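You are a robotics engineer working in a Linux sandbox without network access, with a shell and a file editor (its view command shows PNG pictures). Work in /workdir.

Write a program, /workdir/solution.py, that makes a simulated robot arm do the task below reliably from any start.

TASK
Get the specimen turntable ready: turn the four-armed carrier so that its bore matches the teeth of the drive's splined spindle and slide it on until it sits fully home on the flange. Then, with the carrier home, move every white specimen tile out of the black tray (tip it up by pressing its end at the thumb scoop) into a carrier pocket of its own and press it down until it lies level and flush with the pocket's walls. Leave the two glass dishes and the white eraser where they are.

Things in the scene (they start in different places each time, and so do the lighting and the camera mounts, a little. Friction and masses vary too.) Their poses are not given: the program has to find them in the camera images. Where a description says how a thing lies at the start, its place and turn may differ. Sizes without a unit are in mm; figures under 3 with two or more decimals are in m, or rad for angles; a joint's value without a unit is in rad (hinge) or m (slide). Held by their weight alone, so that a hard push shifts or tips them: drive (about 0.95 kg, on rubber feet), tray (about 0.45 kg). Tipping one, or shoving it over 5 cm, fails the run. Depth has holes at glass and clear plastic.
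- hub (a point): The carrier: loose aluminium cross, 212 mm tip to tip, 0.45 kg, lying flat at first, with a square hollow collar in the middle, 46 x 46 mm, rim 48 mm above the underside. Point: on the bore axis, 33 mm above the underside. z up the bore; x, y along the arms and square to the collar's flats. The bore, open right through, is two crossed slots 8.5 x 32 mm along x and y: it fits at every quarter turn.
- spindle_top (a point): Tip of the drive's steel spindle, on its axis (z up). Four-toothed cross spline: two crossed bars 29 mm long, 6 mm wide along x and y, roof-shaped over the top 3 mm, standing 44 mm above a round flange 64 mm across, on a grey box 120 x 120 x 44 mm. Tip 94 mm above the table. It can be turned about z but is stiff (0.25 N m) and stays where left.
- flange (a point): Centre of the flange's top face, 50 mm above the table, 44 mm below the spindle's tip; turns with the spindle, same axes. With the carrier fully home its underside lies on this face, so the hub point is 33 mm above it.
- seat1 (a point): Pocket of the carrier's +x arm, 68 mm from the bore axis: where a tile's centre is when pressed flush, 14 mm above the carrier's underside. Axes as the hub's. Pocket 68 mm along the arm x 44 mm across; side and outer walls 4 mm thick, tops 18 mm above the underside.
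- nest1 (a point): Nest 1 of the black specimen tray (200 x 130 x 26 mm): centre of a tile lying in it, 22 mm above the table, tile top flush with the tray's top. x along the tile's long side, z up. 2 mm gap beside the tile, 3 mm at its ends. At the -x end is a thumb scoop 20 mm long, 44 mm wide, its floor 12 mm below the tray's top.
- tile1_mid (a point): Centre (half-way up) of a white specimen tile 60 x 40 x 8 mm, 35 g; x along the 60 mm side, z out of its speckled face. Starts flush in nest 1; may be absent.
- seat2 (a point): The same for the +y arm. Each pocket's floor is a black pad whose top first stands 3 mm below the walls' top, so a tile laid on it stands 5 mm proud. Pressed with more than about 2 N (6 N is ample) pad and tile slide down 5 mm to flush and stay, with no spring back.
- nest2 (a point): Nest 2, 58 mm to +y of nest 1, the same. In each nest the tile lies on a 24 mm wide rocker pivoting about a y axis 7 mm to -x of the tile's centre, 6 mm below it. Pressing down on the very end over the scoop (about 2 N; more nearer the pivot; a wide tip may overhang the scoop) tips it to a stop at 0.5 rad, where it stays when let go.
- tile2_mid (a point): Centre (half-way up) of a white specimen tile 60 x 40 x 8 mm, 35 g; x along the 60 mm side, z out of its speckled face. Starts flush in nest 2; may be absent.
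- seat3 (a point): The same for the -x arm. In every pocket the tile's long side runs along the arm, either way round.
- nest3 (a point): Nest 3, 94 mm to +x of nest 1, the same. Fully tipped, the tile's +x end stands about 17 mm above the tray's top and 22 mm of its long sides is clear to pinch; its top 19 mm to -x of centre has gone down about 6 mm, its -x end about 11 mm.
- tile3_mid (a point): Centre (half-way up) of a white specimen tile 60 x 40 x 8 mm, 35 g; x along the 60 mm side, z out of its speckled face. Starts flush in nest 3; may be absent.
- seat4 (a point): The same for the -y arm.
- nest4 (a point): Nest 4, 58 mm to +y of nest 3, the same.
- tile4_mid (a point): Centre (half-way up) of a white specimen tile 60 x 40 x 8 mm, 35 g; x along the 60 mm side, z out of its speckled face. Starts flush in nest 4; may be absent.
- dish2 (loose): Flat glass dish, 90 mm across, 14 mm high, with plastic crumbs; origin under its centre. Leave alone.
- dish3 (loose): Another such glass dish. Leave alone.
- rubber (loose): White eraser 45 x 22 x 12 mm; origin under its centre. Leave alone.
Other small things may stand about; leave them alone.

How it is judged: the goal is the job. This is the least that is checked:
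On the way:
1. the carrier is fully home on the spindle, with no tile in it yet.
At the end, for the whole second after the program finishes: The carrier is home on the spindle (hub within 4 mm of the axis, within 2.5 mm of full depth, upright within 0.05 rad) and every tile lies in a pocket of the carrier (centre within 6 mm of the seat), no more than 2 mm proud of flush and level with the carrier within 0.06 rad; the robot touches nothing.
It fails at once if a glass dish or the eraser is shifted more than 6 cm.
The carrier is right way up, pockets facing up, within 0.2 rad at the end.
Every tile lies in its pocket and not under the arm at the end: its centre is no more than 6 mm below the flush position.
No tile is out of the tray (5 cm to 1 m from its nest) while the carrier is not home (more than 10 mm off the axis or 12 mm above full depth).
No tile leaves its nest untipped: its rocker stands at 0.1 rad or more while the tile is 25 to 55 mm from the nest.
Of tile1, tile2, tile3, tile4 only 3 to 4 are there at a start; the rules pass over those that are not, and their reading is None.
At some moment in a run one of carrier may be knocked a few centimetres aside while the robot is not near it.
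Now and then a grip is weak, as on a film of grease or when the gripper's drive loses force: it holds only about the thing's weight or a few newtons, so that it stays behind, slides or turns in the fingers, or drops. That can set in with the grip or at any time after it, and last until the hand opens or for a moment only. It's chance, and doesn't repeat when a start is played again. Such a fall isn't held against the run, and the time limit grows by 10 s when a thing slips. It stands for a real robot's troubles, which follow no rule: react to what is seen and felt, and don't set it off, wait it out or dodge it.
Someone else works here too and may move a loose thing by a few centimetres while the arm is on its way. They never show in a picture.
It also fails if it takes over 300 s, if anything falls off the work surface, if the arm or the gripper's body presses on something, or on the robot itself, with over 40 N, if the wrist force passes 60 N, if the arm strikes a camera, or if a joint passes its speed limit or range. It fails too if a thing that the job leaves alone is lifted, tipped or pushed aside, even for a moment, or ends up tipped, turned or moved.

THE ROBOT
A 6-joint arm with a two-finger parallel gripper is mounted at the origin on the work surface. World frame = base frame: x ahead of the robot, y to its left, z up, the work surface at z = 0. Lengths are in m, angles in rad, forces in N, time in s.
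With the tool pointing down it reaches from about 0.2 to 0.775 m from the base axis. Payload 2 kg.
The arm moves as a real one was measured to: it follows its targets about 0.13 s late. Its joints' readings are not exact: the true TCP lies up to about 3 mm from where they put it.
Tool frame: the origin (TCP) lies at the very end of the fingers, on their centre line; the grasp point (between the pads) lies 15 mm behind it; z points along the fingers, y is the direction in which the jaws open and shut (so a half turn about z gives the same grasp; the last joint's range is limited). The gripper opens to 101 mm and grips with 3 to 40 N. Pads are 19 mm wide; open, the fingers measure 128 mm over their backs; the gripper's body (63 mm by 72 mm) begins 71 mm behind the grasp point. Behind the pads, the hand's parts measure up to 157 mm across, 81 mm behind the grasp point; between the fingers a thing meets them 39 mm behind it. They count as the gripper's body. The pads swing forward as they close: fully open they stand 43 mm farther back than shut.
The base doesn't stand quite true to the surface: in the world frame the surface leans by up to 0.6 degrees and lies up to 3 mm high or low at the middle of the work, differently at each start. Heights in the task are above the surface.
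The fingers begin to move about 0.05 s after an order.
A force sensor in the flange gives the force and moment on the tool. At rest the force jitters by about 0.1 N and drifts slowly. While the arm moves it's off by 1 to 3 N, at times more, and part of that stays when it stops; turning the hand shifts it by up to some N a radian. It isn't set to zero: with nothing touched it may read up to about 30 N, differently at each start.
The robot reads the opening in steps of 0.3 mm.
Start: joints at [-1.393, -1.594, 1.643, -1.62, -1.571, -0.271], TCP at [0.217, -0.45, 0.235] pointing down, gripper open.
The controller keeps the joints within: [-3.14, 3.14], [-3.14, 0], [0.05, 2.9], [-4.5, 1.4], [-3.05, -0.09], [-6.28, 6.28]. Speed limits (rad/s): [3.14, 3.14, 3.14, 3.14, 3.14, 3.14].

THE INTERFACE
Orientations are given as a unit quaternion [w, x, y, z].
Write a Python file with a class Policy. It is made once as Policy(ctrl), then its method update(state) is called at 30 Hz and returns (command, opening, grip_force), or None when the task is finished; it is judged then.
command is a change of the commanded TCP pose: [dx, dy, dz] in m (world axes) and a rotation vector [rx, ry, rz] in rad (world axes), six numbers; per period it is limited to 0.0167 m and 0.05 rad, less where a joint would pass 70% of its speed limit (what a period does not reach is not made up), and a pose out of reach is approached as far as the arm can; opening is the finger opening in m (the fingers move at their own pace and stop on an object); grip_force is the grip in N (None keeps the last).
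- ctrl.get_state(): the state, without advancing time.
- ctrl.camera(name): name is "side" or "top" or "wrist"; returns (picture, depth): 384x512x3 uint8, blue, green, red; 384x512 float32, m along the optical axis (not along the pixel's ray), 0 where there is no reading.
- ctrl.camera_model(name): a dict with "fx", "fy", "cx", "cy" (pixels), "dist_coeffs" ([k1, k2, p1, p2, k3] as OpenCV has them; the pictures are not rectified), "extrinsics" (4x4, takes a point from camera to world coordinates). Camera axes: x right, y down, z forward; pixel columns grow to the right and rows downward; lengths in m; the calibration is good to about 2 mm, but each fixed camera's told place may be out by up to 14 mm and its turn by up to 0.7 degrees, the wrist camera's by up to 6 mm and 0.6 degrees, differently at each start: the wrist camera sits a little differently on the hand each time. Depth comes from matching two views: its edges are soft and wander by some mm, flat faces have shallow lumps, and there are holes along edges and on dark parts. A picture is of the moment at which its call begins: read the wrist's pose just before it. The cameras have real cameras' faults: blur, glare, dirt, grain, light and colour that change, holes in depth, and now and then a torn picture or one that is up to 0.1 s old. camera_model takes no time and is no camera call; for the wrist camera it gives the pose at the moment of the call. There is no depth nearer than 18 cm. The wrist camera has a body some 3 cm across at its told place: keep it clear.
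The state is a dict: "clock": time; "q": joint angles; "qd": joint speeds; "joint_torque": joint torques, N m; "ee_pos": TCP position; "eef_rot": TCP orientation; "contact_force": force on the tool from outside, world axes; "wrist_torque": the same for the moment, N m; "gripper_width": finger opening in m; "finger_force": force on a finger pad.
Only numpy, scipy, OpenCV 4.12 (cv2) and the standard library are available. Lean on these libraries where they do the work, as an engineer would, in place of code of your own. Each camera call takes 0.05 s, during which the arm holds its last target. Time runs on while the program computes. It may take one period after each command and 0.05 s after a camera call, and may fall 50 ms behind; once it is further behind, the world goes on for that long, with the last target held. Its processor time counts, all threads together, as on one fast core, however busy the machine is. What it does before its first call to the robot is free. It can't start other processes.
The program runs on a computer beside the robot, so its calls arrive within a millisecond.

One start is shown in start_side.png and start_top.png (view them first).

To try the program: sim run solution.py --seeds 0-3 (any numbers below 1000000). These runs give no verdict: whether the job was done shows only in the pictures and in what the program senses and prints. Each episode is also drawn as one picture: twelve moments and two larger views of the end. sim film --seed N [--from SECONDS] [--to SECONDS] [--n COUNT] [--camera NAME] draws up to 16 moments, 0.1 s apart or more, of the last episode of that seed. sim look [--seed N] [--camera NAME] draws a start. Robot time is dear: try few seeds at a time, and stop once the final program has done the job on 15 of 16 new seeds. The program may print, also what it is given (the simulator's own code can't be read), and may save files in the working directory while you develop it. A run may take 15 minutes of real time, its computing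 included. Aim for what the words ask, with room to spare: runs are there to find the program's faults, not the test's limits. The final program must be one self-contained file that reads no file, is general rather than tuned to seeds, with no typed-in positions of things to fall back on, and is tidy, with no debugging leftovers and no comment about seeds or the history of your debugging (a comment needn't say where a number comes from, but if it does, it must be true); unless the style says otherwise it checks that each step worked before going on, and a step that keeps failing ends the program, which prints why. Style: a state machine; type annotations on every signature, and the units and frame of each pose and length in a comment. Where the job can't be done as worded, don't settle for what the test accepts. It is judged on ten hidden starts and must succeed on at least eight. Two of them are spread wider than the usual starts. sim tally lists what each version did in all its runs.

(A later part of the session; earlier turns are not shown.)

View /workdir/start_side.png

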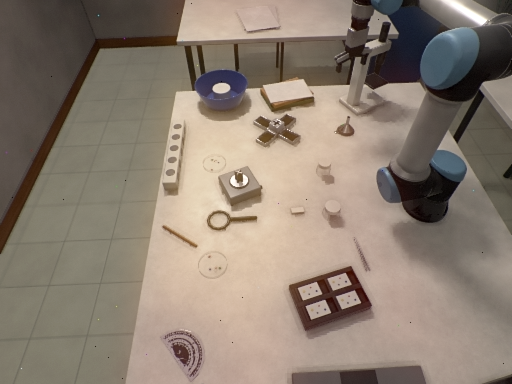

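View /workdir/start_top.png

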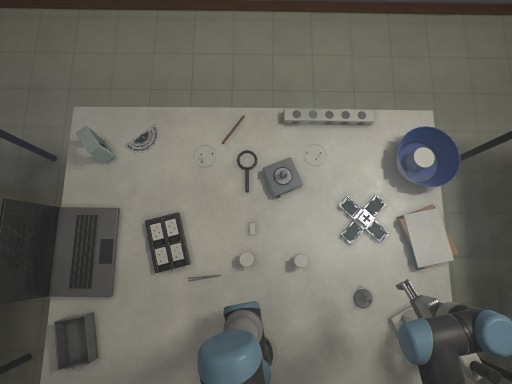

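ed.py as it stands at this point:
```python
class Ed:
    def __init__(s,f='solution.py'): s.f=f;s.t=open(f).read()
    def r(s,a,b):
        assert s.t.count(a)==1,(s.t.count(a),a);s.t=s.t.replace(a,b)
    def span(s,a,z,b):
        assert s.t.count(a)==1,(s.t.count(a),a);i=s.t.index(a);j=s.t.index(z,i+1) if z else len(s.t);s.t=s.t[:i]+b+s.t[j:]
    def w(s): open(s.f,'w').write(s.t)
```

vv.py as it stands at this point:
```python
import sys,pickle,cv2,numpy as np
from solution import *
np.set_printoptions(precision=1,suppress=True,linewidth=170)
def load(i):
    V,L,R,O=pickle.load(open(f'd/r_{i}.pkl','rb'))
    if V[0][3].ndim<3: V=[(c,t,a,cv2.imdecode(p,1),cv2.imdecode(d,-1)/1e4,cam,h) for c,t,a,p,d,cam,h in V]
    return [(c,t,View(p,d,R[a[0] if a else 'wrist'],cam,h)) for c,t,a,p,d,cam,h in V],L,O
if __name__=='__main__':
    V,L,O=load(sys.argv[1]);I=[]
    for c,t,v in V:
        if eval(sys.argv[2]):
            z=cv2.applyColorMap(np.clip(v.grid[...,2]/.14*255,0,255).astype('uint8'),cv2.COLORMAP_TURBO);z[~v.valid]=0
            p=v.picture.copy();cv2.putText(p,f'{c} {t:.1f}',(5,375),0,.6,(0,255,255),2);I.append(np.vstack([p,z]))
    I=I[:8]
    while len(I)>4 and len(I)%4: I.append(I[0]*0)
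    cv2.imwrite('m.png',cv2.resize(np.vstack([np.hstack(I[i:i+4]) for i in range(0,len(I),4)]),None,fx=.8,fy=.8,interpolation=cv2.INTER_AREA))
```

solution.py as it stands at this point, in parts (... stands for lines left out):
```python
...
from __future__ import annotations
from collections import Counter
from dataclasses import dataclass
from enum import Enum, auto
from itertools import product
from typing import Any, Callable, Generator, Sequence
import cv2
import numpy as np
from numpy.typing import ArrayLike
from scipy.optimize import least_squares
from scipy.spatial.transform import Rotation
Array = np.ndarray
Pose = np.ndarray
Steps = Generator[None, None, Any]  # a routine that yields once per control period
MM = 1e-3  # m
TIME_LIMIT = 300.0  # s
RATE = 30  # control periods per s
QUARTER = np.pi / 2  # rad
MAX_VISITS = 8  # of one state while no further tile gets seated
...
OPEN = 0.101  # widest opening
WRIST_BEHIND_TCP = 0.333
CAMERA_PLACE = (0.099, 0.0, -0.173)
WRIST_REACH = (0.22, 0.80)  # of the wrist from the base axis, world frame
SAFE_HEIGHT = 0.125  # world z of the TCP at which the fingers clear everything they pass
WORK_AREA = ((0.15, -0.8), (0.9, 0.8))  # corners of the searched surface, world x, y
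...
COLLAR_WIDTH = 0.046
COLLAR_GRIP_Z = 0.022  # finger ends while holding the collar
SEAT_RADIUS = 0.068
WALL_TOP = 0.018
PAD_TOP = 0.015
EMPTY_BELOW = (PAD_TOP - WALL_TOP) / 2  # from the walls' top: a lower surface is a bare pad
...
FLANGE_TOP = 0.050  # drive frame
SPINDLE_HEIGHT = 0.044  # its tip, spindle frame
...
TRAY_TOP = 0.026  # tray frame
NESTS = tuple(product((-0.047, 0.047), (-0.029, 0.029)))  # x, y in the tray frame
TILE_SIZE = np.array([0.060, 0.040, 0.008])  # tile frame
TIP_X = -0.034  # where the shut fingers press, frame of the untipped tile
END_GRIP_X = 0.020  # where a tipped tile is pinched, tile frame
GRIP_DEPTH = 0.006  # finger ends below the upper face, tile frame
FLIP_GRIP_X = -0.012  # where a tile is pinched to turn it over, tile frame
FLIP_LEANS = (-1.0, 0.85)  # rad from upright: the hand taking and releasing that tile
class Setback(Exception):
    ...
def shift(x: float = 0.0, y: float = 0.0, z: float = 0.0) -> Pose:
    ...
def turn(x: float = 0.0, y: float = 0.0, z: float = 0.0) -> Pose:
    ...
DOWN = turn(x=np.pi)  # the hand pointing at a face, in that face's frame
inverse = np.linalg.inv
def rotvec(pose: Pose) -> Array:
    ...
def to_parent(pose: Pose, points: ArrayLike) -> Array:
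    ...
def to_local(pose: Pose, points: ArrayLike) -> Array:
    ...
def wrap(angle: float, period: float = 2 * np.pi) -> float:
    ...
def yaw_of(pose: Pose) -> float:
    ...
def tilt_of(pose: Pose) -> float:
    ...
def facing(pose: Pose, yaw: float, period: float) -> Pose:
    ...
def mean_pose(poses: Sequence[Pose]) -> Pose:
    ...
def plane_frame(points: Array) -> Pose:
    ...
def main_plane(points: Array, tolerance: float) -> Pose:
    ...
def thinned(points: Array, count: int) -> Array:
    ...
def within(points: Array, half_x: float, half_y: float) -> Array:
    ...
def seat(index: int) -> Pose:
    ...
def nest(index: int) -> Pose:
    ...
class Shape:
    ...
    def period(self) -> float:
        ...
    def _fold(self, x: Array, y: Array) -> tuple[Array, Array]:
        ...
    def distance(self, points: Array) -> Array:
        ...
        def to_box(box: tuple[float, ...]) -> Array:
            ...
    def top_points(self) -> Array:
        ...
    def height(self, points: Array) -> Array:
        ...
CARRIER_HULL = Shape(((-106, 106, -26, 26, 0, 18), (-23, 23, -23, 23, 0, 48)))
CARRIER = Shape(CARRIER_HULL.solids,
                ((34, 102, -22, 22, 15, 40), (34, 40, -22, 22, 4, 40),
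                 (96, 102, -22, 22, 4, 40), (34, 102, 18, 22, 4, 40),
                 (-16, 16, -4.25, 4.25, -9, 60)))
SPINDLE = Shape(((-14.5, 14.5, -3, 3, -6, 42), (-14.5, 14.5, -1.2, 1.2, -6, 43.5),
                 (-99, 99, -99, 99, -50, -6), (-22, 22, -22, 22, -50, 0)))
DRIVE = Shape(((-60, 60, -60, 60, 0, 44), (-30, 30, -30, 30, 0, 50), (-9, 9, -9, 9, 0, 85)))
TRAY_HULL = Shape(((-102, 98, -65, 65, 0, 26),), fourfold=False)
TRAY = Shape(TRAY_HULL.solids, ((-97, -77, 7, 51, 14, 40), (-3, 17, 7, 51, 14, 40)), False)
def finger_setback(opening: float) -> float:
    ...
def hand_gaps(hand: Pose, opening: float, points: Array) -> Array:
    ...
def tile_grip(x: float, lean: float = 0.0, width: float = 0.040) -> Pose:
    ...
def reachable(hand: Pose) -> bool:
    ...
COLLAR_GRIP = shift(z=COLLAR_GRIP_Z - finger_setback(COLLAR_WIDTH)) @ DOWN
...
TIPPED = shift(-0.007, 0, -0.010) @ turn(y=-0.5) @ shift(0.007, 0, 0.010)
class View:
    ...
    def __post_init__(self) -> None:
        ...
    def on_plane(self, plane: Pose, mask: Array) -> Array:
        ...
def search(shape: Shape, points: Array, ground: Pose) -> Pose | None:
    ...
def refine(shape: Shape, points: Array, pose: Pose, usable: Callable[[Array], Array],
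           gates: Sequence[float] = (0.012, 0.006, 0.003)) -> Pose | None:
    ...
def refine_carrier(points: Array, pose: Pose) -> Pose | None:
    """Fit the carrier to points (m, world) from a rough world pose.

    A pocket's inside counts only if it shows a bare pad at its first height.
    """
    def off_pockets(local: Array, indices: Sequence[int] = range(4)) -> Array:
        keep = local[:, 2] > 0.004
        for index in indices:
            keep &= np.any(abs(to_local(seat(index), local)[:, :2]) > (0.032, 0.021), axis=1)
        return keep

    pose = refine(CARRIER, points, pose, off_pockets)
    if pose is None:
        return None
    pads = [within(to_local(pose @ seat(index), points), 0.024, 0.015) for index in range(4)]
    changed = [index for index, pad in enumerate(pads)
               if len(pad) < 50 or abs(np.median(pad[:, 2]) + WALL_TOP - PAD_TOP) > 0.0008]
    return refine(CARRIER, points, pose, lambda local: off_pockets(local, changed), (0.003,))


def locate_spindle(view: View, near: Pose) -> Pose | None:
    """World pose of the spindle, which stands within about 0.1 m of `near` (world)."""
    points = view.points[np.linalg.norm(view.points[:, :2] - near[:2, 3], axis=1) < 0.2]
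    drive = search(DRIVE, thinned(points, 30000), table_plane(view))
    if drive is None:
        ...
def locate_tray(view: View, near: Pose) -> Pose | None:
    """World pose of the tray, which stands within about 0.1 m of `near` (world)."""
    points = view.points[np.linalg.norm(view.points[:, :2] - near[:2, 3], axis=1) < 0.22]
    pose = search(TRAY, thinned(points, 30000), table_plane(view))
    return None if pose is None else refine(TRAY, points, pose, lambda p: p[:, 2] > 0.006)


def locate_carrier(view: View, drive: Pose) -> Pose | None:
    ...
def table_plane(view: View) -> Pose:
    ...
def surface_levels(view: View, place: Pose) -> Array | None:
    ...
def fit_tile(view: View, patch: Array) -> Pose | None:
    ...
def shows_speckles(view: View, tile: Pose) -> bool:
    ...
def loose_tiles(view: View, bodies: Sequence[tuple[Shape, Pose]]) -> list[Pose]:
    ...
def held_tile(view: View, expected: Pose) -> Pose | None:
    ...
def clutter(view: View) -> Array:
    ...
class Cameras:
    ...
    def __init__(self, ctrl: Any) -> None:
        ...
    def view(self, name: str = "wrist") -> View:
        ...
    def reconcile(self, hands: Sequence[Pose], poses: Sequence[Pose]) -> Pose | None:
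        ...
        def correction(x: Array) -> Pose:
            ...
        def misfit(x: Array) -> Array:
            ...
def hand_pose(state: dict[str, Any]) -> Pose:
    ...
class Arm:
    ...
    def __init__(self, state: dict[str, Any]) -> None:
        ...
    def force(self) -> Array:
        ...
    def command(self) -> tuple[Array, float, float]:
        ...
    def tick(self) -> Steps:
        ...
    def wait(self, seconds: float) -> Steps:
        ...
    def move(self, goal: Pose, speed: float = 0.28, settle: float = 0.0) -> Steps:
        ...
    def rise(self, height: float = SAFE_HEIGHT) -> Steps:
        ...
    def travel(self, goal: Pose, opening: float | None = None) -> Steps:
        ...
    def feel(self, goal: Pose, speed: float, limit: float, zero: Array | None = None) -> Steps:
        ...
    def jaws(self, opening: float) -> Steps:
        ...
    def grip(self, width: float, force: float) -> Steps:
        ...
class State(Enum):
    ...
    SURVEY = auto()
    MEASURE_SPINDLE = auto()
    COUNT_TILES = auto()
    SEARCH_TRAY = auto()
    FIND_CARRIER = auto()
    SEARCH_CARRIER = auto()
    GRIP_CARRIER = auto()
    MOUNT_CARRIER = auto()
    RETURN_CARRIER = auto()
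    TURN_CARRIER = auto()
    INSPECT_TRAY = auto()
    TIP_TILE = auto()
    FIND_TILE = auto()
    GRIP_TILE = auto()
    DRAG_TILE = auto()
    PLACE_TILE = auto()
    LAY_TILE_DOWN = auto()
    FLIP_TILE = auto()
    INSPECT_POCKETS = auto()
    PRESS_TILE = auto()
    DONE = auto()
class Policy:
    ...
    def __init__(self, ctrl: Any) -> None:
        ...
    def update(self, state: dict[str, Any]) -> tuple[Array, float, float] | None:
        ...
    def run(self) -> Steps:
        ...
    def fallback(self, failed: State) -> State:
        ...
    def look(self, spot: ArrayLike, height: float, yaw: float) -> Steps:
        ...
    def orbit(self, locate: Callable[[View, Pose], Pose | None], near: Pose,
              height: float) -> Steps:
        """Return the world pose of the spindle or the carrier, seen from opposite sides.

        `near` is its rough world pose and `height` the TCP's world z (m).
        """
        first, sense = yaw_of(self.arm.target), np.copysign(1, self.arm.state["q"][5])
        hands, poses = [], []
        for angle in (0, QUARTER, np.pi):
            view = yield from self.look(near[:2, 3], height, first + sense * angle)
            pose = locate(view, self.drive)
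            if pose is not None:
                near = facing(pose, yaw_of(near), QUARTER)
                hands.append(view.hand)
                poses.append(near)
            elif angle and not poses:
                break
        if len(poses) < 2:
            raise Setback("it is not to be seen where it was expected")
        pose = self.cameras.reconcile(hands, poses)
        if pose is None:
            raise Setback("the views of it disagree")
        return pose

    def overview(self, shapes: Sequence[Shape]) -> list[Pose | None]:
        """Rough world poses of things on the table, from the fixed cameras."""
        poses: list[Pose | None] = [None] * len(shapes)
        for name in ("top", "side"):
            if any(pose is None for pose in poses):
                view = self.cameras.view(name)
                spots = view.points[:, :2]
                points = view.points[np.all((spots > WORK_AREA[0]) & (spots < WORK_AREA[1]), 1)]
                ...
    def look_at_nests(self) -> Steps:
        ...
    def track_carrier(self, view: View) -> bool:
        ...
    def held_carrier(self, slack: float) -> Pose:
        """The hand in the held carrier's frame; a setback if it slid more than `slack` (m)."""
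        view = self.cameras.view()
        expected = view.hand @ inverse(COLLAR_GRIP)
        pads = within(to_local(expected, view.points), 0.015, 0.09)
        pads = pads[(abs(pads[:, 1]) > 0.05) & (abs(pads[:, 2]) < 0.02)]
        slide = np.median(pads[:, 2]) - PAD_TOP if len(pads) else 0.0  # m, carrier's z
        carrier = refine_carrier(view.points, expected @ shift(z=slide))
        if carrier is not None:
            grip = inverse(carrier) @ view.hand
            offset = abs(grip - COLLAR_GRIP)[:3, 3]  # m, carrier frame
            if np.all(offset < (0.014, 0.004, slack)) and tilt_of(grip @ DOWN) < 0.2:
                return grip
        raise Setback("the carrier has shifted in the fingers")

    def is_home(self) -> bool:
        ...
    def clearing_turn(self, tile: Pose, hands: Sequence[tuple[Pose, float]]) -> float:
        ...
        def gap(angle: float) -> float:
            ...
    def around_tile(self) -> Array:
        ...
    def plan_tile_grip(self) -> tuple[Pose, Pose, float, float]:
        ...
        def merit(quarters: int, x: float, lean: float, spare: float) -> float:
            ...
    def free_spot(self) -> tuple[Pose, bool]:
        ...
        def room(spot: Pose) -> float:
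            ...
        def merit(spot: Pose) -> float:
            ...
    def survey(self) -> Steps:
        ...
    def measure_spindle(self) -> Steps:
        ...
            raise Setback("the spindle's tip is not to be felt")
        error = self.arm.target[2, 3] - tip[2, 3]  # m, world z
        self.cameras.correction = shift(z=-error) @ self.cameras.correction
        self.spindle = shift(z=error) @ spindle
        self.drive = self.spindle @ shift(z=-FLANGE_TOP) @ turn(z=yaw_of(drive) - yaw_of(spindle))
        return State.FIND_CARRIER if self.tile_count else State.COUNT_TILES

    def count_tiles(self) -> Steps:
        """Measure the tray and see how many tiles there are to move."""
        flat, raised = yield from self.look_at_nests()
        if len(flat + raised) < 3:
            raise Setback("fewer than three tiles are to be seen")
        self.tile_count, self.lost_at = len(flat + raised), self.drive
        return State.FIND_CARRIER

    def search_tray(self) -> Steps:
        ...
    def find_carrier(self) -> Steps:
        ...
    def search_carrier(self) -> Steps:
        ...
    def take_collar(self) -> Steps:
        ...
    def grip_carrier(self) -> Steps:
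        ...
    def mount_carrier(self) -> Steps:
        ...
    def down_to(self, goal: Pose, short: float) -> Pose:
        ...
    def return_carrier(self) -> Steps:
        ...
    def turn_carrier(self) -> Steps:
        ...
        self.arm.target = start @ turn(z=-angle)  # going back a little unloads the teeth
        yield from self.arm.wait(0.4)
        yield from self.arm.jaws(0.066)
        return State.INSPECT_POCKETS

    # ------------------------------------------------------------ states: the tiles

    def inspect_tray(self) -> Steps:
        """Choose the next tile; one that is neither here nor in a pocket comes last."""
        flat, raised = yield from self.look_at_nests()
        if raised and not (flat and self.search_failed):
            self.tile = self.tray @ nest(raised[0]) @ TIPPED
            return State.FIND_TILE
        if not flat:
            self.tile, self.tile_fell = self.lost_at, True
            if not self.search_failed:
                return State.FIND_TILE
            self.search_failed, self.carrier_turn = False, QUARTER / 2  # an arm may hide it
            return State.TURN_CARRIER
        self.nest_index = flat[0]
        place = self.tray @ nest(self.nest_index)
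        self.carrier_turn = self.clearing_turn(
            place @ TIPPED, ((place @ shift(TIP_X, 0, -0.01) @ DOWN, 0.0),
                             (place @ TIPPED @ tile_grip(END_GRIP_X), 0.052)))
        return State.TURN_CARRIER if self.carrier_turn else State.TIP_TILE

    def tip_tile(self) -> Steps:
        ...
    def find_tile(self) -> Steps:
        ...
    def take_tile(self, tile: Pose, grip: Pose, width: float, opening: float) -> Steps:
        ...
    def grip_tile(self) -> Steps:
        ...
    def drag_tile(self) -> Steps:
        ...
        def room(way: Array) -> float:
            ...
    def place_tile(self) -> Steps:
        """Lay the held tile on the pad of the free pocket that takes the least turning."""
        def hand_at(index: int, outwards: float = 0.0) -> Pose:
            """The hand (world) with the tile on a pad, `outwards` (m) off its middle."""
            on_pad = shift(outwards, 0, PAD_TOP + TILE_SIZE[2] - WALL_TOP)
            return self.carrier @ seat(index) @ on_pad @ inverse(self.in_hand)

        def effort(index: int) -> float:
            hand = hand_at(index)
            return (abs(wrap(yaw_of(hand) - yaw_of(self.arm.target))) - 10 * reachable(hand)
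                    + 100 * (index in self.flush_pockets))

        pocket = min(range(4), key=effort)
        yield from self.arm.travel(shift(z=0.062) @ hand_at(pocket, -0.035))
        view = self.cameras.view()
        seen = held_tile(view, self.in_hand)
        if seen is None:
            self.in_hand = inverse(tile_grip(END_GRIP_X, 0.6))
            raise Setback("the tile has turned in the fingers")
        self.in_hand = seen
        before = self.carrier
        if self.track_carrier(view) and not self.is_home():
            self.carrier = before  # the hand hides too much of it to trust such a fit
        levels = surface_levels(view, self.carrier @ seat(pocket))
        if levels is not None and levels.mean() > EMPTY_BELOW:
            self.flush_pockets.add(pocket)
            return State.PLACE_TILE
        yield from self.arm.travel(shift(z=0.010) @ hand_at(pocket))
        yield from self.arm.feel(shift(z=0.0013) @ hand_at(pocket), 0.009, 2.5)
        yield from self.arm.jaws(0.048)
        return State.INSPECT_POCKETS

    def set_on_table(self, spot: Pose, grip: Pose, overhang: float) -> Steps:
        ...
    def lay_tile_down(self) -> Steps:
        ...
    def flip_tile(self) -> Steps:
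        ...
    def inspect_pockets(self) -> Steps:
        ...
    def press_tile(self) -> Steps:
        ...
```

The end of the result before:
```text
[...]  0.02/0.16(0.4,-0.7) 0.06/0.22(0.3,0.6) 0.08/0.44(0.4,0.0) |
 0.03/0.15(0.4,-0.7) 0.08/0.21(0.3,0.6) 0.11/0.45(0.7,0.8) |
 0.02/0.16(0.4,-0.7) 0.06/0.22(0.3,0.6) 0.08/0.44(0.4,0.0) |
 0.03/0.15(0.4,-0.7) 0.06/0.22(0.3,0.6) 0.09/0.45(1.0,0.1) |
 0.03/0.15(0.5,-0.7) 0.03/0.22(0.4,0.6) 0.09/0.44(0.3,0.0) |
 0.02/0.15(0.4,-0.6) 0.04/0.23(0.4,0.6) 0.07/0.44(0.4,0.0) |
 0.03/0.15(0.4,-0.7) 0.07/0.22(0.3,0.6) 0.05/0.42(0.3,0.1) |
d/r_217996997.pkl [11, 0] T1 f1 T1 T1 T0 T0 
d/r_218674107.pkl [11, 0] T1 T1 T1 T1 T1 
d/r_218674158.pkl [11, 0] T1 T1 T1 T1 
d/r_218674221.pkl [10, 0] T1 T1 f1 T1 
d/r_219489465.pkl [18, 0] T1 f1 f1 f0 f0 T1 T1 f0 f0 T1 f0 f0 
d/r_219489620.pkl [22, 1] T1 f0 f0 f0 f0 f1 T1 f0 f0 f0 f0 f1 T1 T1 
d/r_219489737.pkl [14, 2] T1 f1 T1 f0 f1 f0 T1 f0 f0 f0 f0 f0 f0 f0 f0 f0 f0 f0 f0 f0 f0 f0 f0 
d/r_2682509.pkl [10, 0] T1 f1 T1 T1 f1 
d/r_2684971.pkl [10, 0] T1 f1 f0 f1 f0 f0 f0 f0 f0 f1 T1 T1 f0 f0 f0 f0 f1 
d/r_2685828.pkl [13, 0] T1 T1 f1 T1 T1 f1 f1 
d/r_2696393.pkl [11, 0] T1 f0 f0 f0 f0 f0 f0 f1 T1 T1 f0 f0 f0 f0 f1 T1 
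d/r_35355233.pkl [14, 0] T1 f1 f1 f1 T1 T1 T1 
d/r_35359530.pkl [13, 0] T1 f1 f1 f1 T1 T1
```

```bash
cd /workdir; python3 - <<'E'
from ed import Ed
e=Ed()
e.r("    spots = face & (shade < 0.87 * cv2.medianBlur(shade, 19))\n","""    white = cv2.medianBlur(shade, 19)
    spots = face & (shade < white * np.where(white > 250, 0.95, 0.87))  # glare fades them
""")
e.w()
from vv import *
import glob
for f in sorted(glob.glob('d/r_*')):
    V,L,O=load(f[4:-4]);o=''
    for c,t,v in V:
        if c=='find_tile':
            for T in loose_tiles(v,((TRAY_HULL,O['tray']),(DRIVE,O['drive']),(CARRIER_HULL,O['carrier']))):
                o+=('T' if tilt_of(T)>.4 else 'f')+str(int(shows_speckles(v,T)))+' '
    print(f,o)
E
time sim run solution.py --seeds 100-107
```

```text
d/r_217996997.pkl T1 f1 T1 T1 T0 T1 
d/r_218674107.pkl T1 T1 T1 T1 T1 
d/r_218674158.pkl T1 T1 T1 T1 
d/r_218674221.pkl T1 T1 f1 T1 
d/r_219489465.pkl T1 f1 f1 f0 f0 T1 T1 f0 f0 T1 f0 f0 
d/r_219489620.pkl T1 f0 f0 f0 f0 f1 T1 f0 f0 f0 f0 f1 T1 T1 
d/r_219489737.pkl T1 f1 T1 f0 f1 f0 T1 f0 f0 f0 f0 f0 f0 f0 f0 f0 f0 f0 f0 f0 f0 f0 f0 
d/r_2682509.pkl T1 f1 T1 T1 f1 
d/r_2684971.pkl T1 f1 f0 f1 f0 f0 f0 f0 f0 f1 T1 T1 f0 f0 f0 f0 f1 
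d/r_2685828.pkl T1 T1 f1 T1 T1 f1 f1 
d/r_2696393.pkl T1 f0 f0 f0 f0 f0 f0 f1 T1 T1 f0 f0 f0 f0 f1 T1 
d/r_35355233.pkl T1 f1 f1 f1 T1 T1 T1 
d/r_35359530.pkl T1 f1 f1 f1 T1 T1 
seed 100: ran (128.72 s, 1.75 s of it while the program computed)
  peaks (forces smoothed over 0.04 s; joint_speed as a share of its limit): {'wrist_N': 10.8, 'joint_speed': 0.56}; upsets: ['carrier knocked at 42.7 s']
  printed:
    74.1 s, TIP_TILE: the tile does not tip.
    Done: the carrier is home and 3 tiles lie flush.
seed 101: ran (148.77 s, 1.91 s of it while the program computed)
  peaks (forces smoothed over 0.04 s; joint_speed as a share of its limit): {'wrist_N': 7.85, 'joint_speed': 0.55}; upsets: ['carrier knocked at 43.5 s']
  printed:
    Done: the carrier is home and 4 tiles lie flush.
seed 102: ran (150.37 s, 1.93 s of it while the program computed)
  peaks (forces smoothed over 0.04 s; joint_speed as a share of its limit): {'wrist_N': 8.0, 'joint_speed': 0.63}; upsets: ['carrier was moved 26 mm at 18.2 s', 'carrier knocked at 69.7 s']
  printed:
    Done: the carrier is home and 4 tiles lie flush.
seed 103: ran (117.39 s, 1.77 s of it while the program computed)
  peaks (forces smoothed over 0.04 s; joint_speed as a share of its limit): {'wrist_N': 8.28, 'joint_speed': 0.49}; upsets: ['carrier was moved 18 mm at 2.5 s', 'carrier knocked at 41.4 s']
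  printed:
    Done: the carrier is home and 3 tiles lie flush.
seed 104: ran (165.85 s, 2.13 s of it while the program computed)
  peaks (forces smoothed over 0.04 s; joint_speed as a share of its limit): {'wrist_N': 10.47, 'joint_speed': 0.53}; upsets: ['carrier knocked at 43.2 s']
  printed:
    79.3 s, GRIP_TILE: it slipped out of the fingers.
    109.2 s, GRIP_TILE: it slipped out of the fingers.
    136.0 s, TIP_TILE: the tile does not tip.
    Done: the carrier is home and 4 tiles lie flush.
seed 105: ran (119.42 s, 1.77 s of it while the program computed)
  peaks (forces smoothed over 0.04 s; joint_speed as a share of its limit): {'wrist_N': 7.34, 'joint_speed': 0.55}; upsets: ['carrier was moved 29 mm at 18.9 s', 'carrier knocked at 50.5 s']
  printed:
    Done: the carrier is home and 3 tiles lie flush.
seed 106: ran (147.47 s, 1.83 s of it while the program computed)
  peaks (forces smoothed over 0.04 s; joint_speed as a share of its limit): {'wrist_N': 8.24, 'joint_speed': 0.57}; upsets: ['carrier knocked at 55.9 s']
  printed:
    Done: the carrier is home and 4 tiles lie flush.
seed 107: ran (146.66 s, 2.23 s of it while the program computed)
  peaks (forces smoothed over 0.04 s; joint_speed as a share of its limit): {'wrist_N': 8.34, 'joint_speed': 0.53}; upsets: ['carrier knocked at 42.9 s']
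  printed:
    Done: the carrier is home and 4 tiles lie flush.
seed 100 drawn, picture: /workdir/pics/film_30_100.png
seed 101 drawn, picture: /workdir/pics/film_30_101.png
seed 102 drawn, picture: /workdir/pics/film_30_102.png
seed 103 drawn, picture: /workdir/pics/film_30_103.png
seed 104 drawn, picture: /workdir/pics/film_30_104.png
seed 105 drawn, picture: /workdir/pics/film_30_105.png
seed 106 drawn, picture: /workdir/pics/film_30_106.png
seed 107 drawn, picture: /workdir/pics/film_30_107.png
8 run

real	7m15.762s
user	0m0.016s
sys	0m0.016s
```

```bash
cd /workdir; cat > ends.py <<'E'
import cv2,numpy as np,sys,glob
I=[cv2.imread(f) for f in sorted(glob.glob(sys.argv[1]))]
I=[np.hstack([i[690:1020,130:490],i[750:1080,690:1130],cv2.resize(i[40:205,90:210],None,fx=2,fy=2)]) for i in I]
cv2.imwrite('m.png',np.vstack([np.hstack(I[k:k+2]) for k in range(0,len(I),2)]))
E
python3 ends.py 'pics/film_30_*'; a=$(sim film --seed 100 --from 72.8 --to 81.2 --n 16 --camera wrist|cut -d' ' -f2); b=$(sim film --seed 104 --from 134.8 --to 136.2 --n 8 --camera wrist|cut -d' ' -f2); python3 -c "
import cv2,numpy as np;cv2.imwrite('m0.png',np.vstack([cv2.imread('$a'),cv2.imread('$b')]))"
```

View /workdir/m.png

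View /workdir/m0.png

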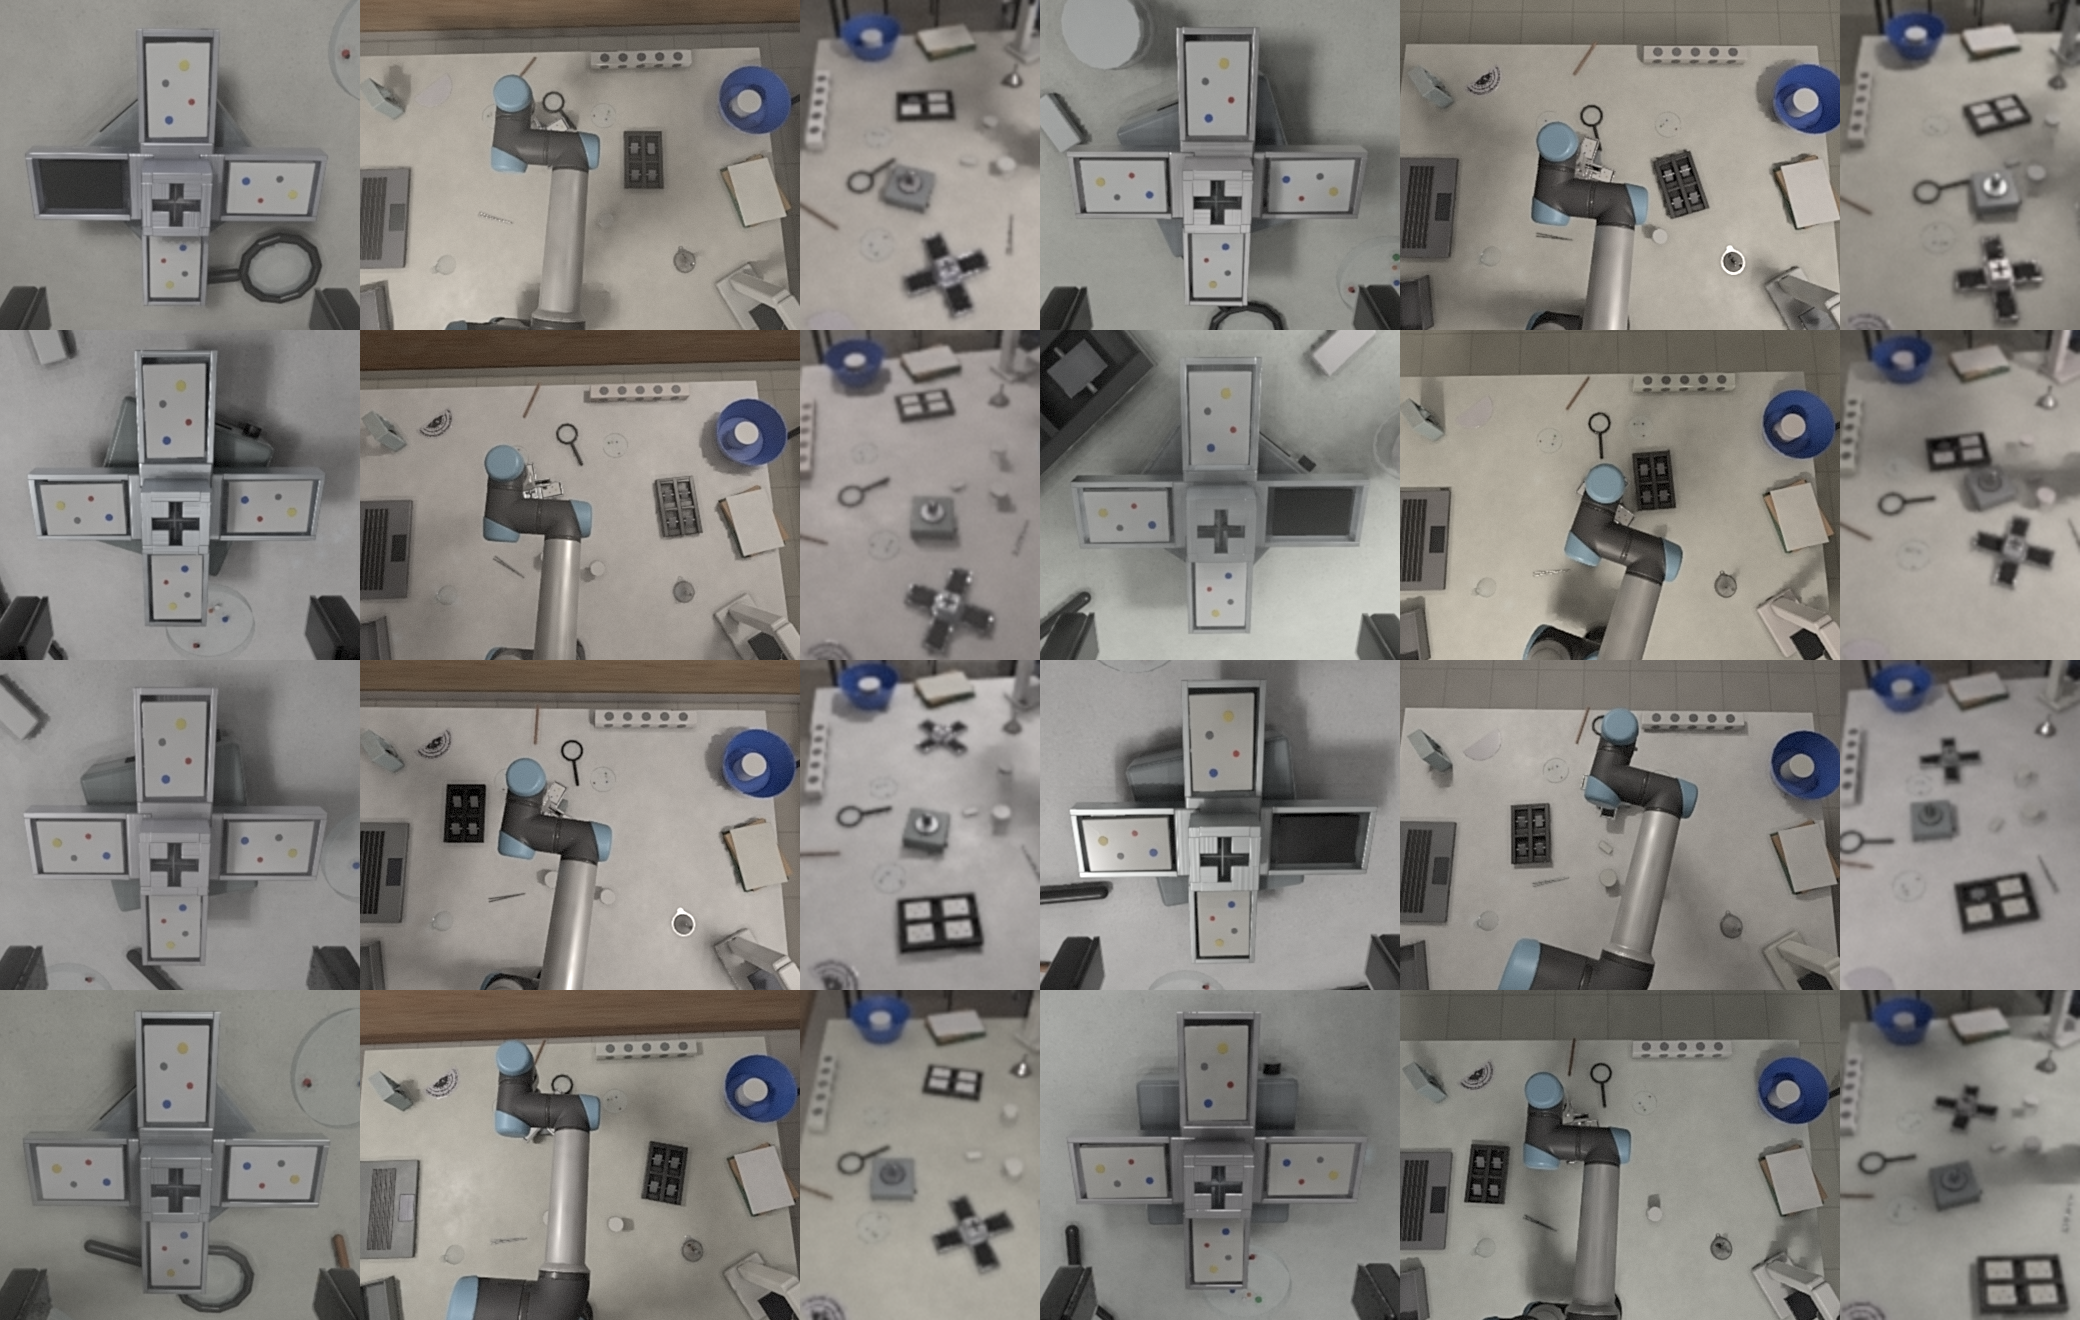

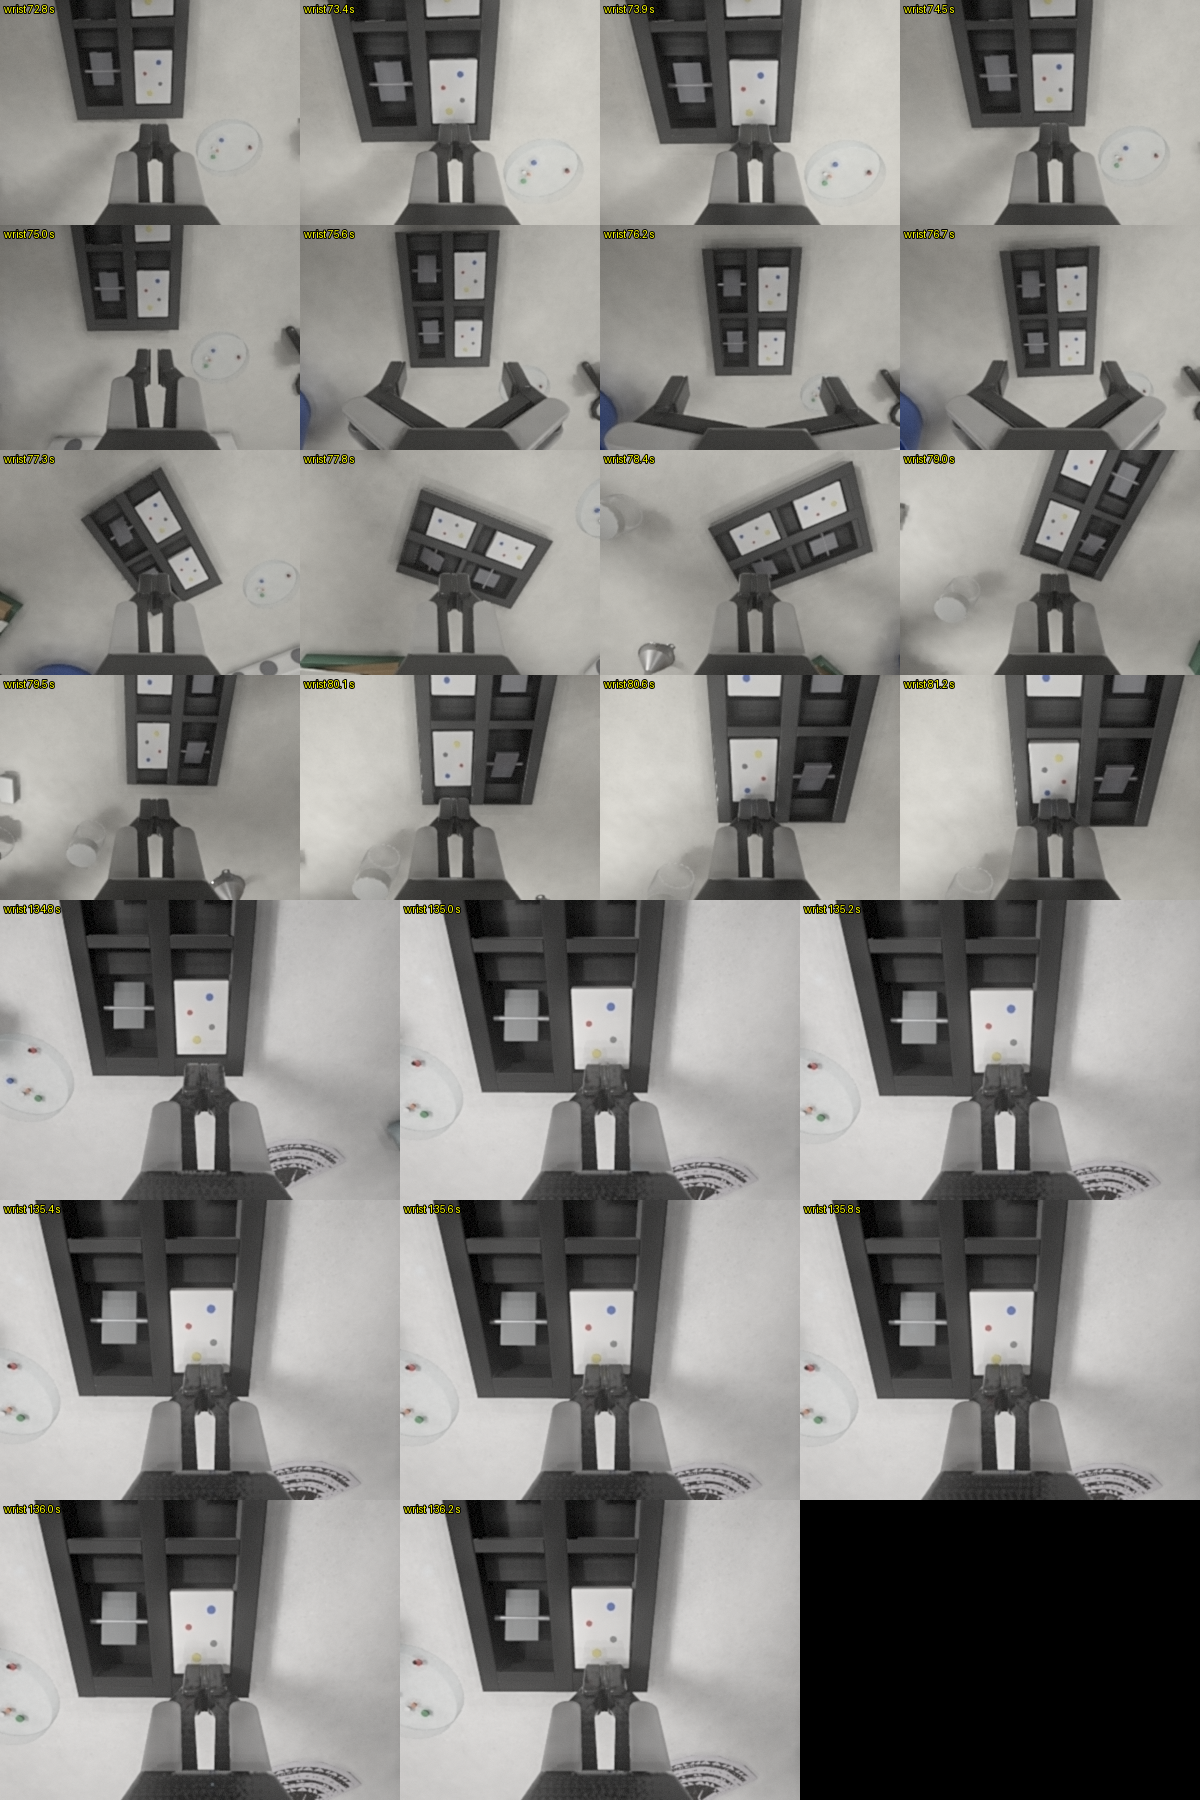

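```bash
cd /workdir; python3 - <<'E'
from ed import Ed
e=Ed()
e.r('''    return None if pose is None else refine(TRAY, points, pose, lambda p: p[:, 2] > 0.006)
''','''    if pose is None:
        return None
    # Empty nests can pass for scoops, but only one end of the tray is scooped out.
    other = pose @ shift(-0.004) @ turn(z=np.pi)

    def end_height(tray: Pose) -> float:
        heights = [within(to_local(tray @ nest(i) @ shift(-0.041), points), 0.005, 0.016)[:, 2]
                   for i in (0, 1)]  # m, from the tray's top
        heights = np.concatenate(heights + [[-0.006]])
        return float(np.median(heights[heights < 0.003]))

    return refine(TRAY, points, min((pose, other), key=end_height), lambda p: p[:, 2] > 0.006)
''')
e.span("        def hand_at(","        view = self.cameras.view()\n        seen = held",'''        def hand_at(index: int, half_turn: bool) -> Pose:
            """The hand (world) with the tile on a pad: at its outer end, or else its inner."""
            on_pad = shift(z=PAD_TOP + TILE_SIZE[2] - WALL_TOP) @ turn(z=np.pi * half_turn)
            return self.carrier @ seat(index) @ on_pad @ inverse(self.in_hand)

        def effort(option: tuple[int, bool]) -> float:
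            hand = hand_at(*option)
            return (abs(wrap(yaw_of(hand) - yaw_of(self.arm.target))) + 4 * option[1]
                    - 10 * reachable(hand) + 100 * (option[0] in self.flush_pockets))

        pocket, inner = min(product(range(4), (False, True)), key=effort)
        stand_back = shift(x=0.0 if inner else -0.035)  # hand frame; brings the pocket into view
        yield from self.arm.travel(shift(z=0.062) @ hand_at(pocket, inner) @ stand_back)
''')
e.t=e.t.replace("hand_at(pocket)","hand_at(pocket, inner)")
e.w()
from vv import *
import glob,solution
s0=solution.search
for flip in (0,1):
  if flip: solution.search=lambda *a: s0(*a)@turn(z=np.pi)
  n=[0,0]
  for f in sorted(glob.glob('d/r_*')):
    V,L,O=load(f[4:-4])
    for c,t,v in V:
        if c in('inspect_tray','count_tiles'):
            p=locate_tray(v,O['tray']);n[int(p is None or abs(p-O['tray']).max()>.04)]+=1
  print(n)
E
(cat solution.py hooks.py; echo "WRIST_REACH=(.22,.755)") > dev.py; mv d/t_* old; sim run dev.py --seeds 5; grep -E "place|pockets" d/t_*
```

```text
[61, 0]
[61, 0]
seed 5: ran (147.08 s, 2.35 s of it while the program computed)
  peaks (forces smoothed over 0.04 s; joint_speed as a share of its limit): {'wrist_N': 8.28, 'joint_speed': 0.44}; upsets: ['carrier knocked at 42.4 s']
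  printed:
    id 140225371
    Done: the carrier is home and 4 tiles lie flush.
seed 5 drawn, picture: /workdir/pics/film_31_5.png
1 run
53.2 place_tile held [-0.2 -1.1 -2.3] -2.6/0.1 [ 1.2 -1.6  0.1  2.9 -2.2  9.1]
58.5 inspect_pockets -2.9/0.4 -2.9/0.3 4.8/0.2 -2.9/0.6 [ 1.5 -1.3  0.  -0.3 -1.9  5.9]
64.1 inspect_pockets -2.9/0.6 -2.9/0.5 -0.1/0.4 -2.9/0.5 [ 1.6 -1.2  0.1 -0.3 -1.8  9.8]
77.9 place_tile held [-0.2 -1.2 -2.7] -2.6/0.2 [ 1.4 -1.1  0.1  0.4 -3.6 10.9]
84.0 inspect_pockets -3.0/0.5 4.9/0.1 -0.0/0.2 -2.8/0.4 [ 1.7 -1.1 -0.   0.8 -0.7 10.6]
89.6 inspect_pockets -2.9/0.5 0.0/0.4 -0.1/0.2 -2.8/0.6 [ 1.7 -1.2  0.   0.2 -1.4 11.5]
104.2 place_tile held [-0.  -1.  -5.7] -2.6/0.2 [ 2.  -1.2 -0.2 -3.3 -0.5 14.5]
111.0 inspect_pockets 4.8/0.3 0.1/0.7 0.2/0.1 -2.8/0.3 [ 1.7 -1.3 -0.1  2.8 -2.  11.7]
116.7 inspect_pockets -0.1/0.3 0.2/0.7 0.1/0.5 -2.8/0.5 [ 1.6 -1.5 -0.1  2.5 -1.8  5.3]
132.1 place_tile held [-0.5 -0.8 12.6] -2.1/2.0 [ 1.3 -2.7 -0.3 -0.   0.1  4.8]
137.9 inspect_pockets 0.1/0.5 0.0/0.4 -0.1/0.3 5.0/0.6 [ 1.6 -1.7 -0.1 -2.  -0.1  5.6]
143.5 inspect_pockets 0.2/0.2 -0.1/0.4 0.0/0.2 0.4/0.6 [ 1.5 -1.6 -0.2 -1.3  2.7  4.1]
```

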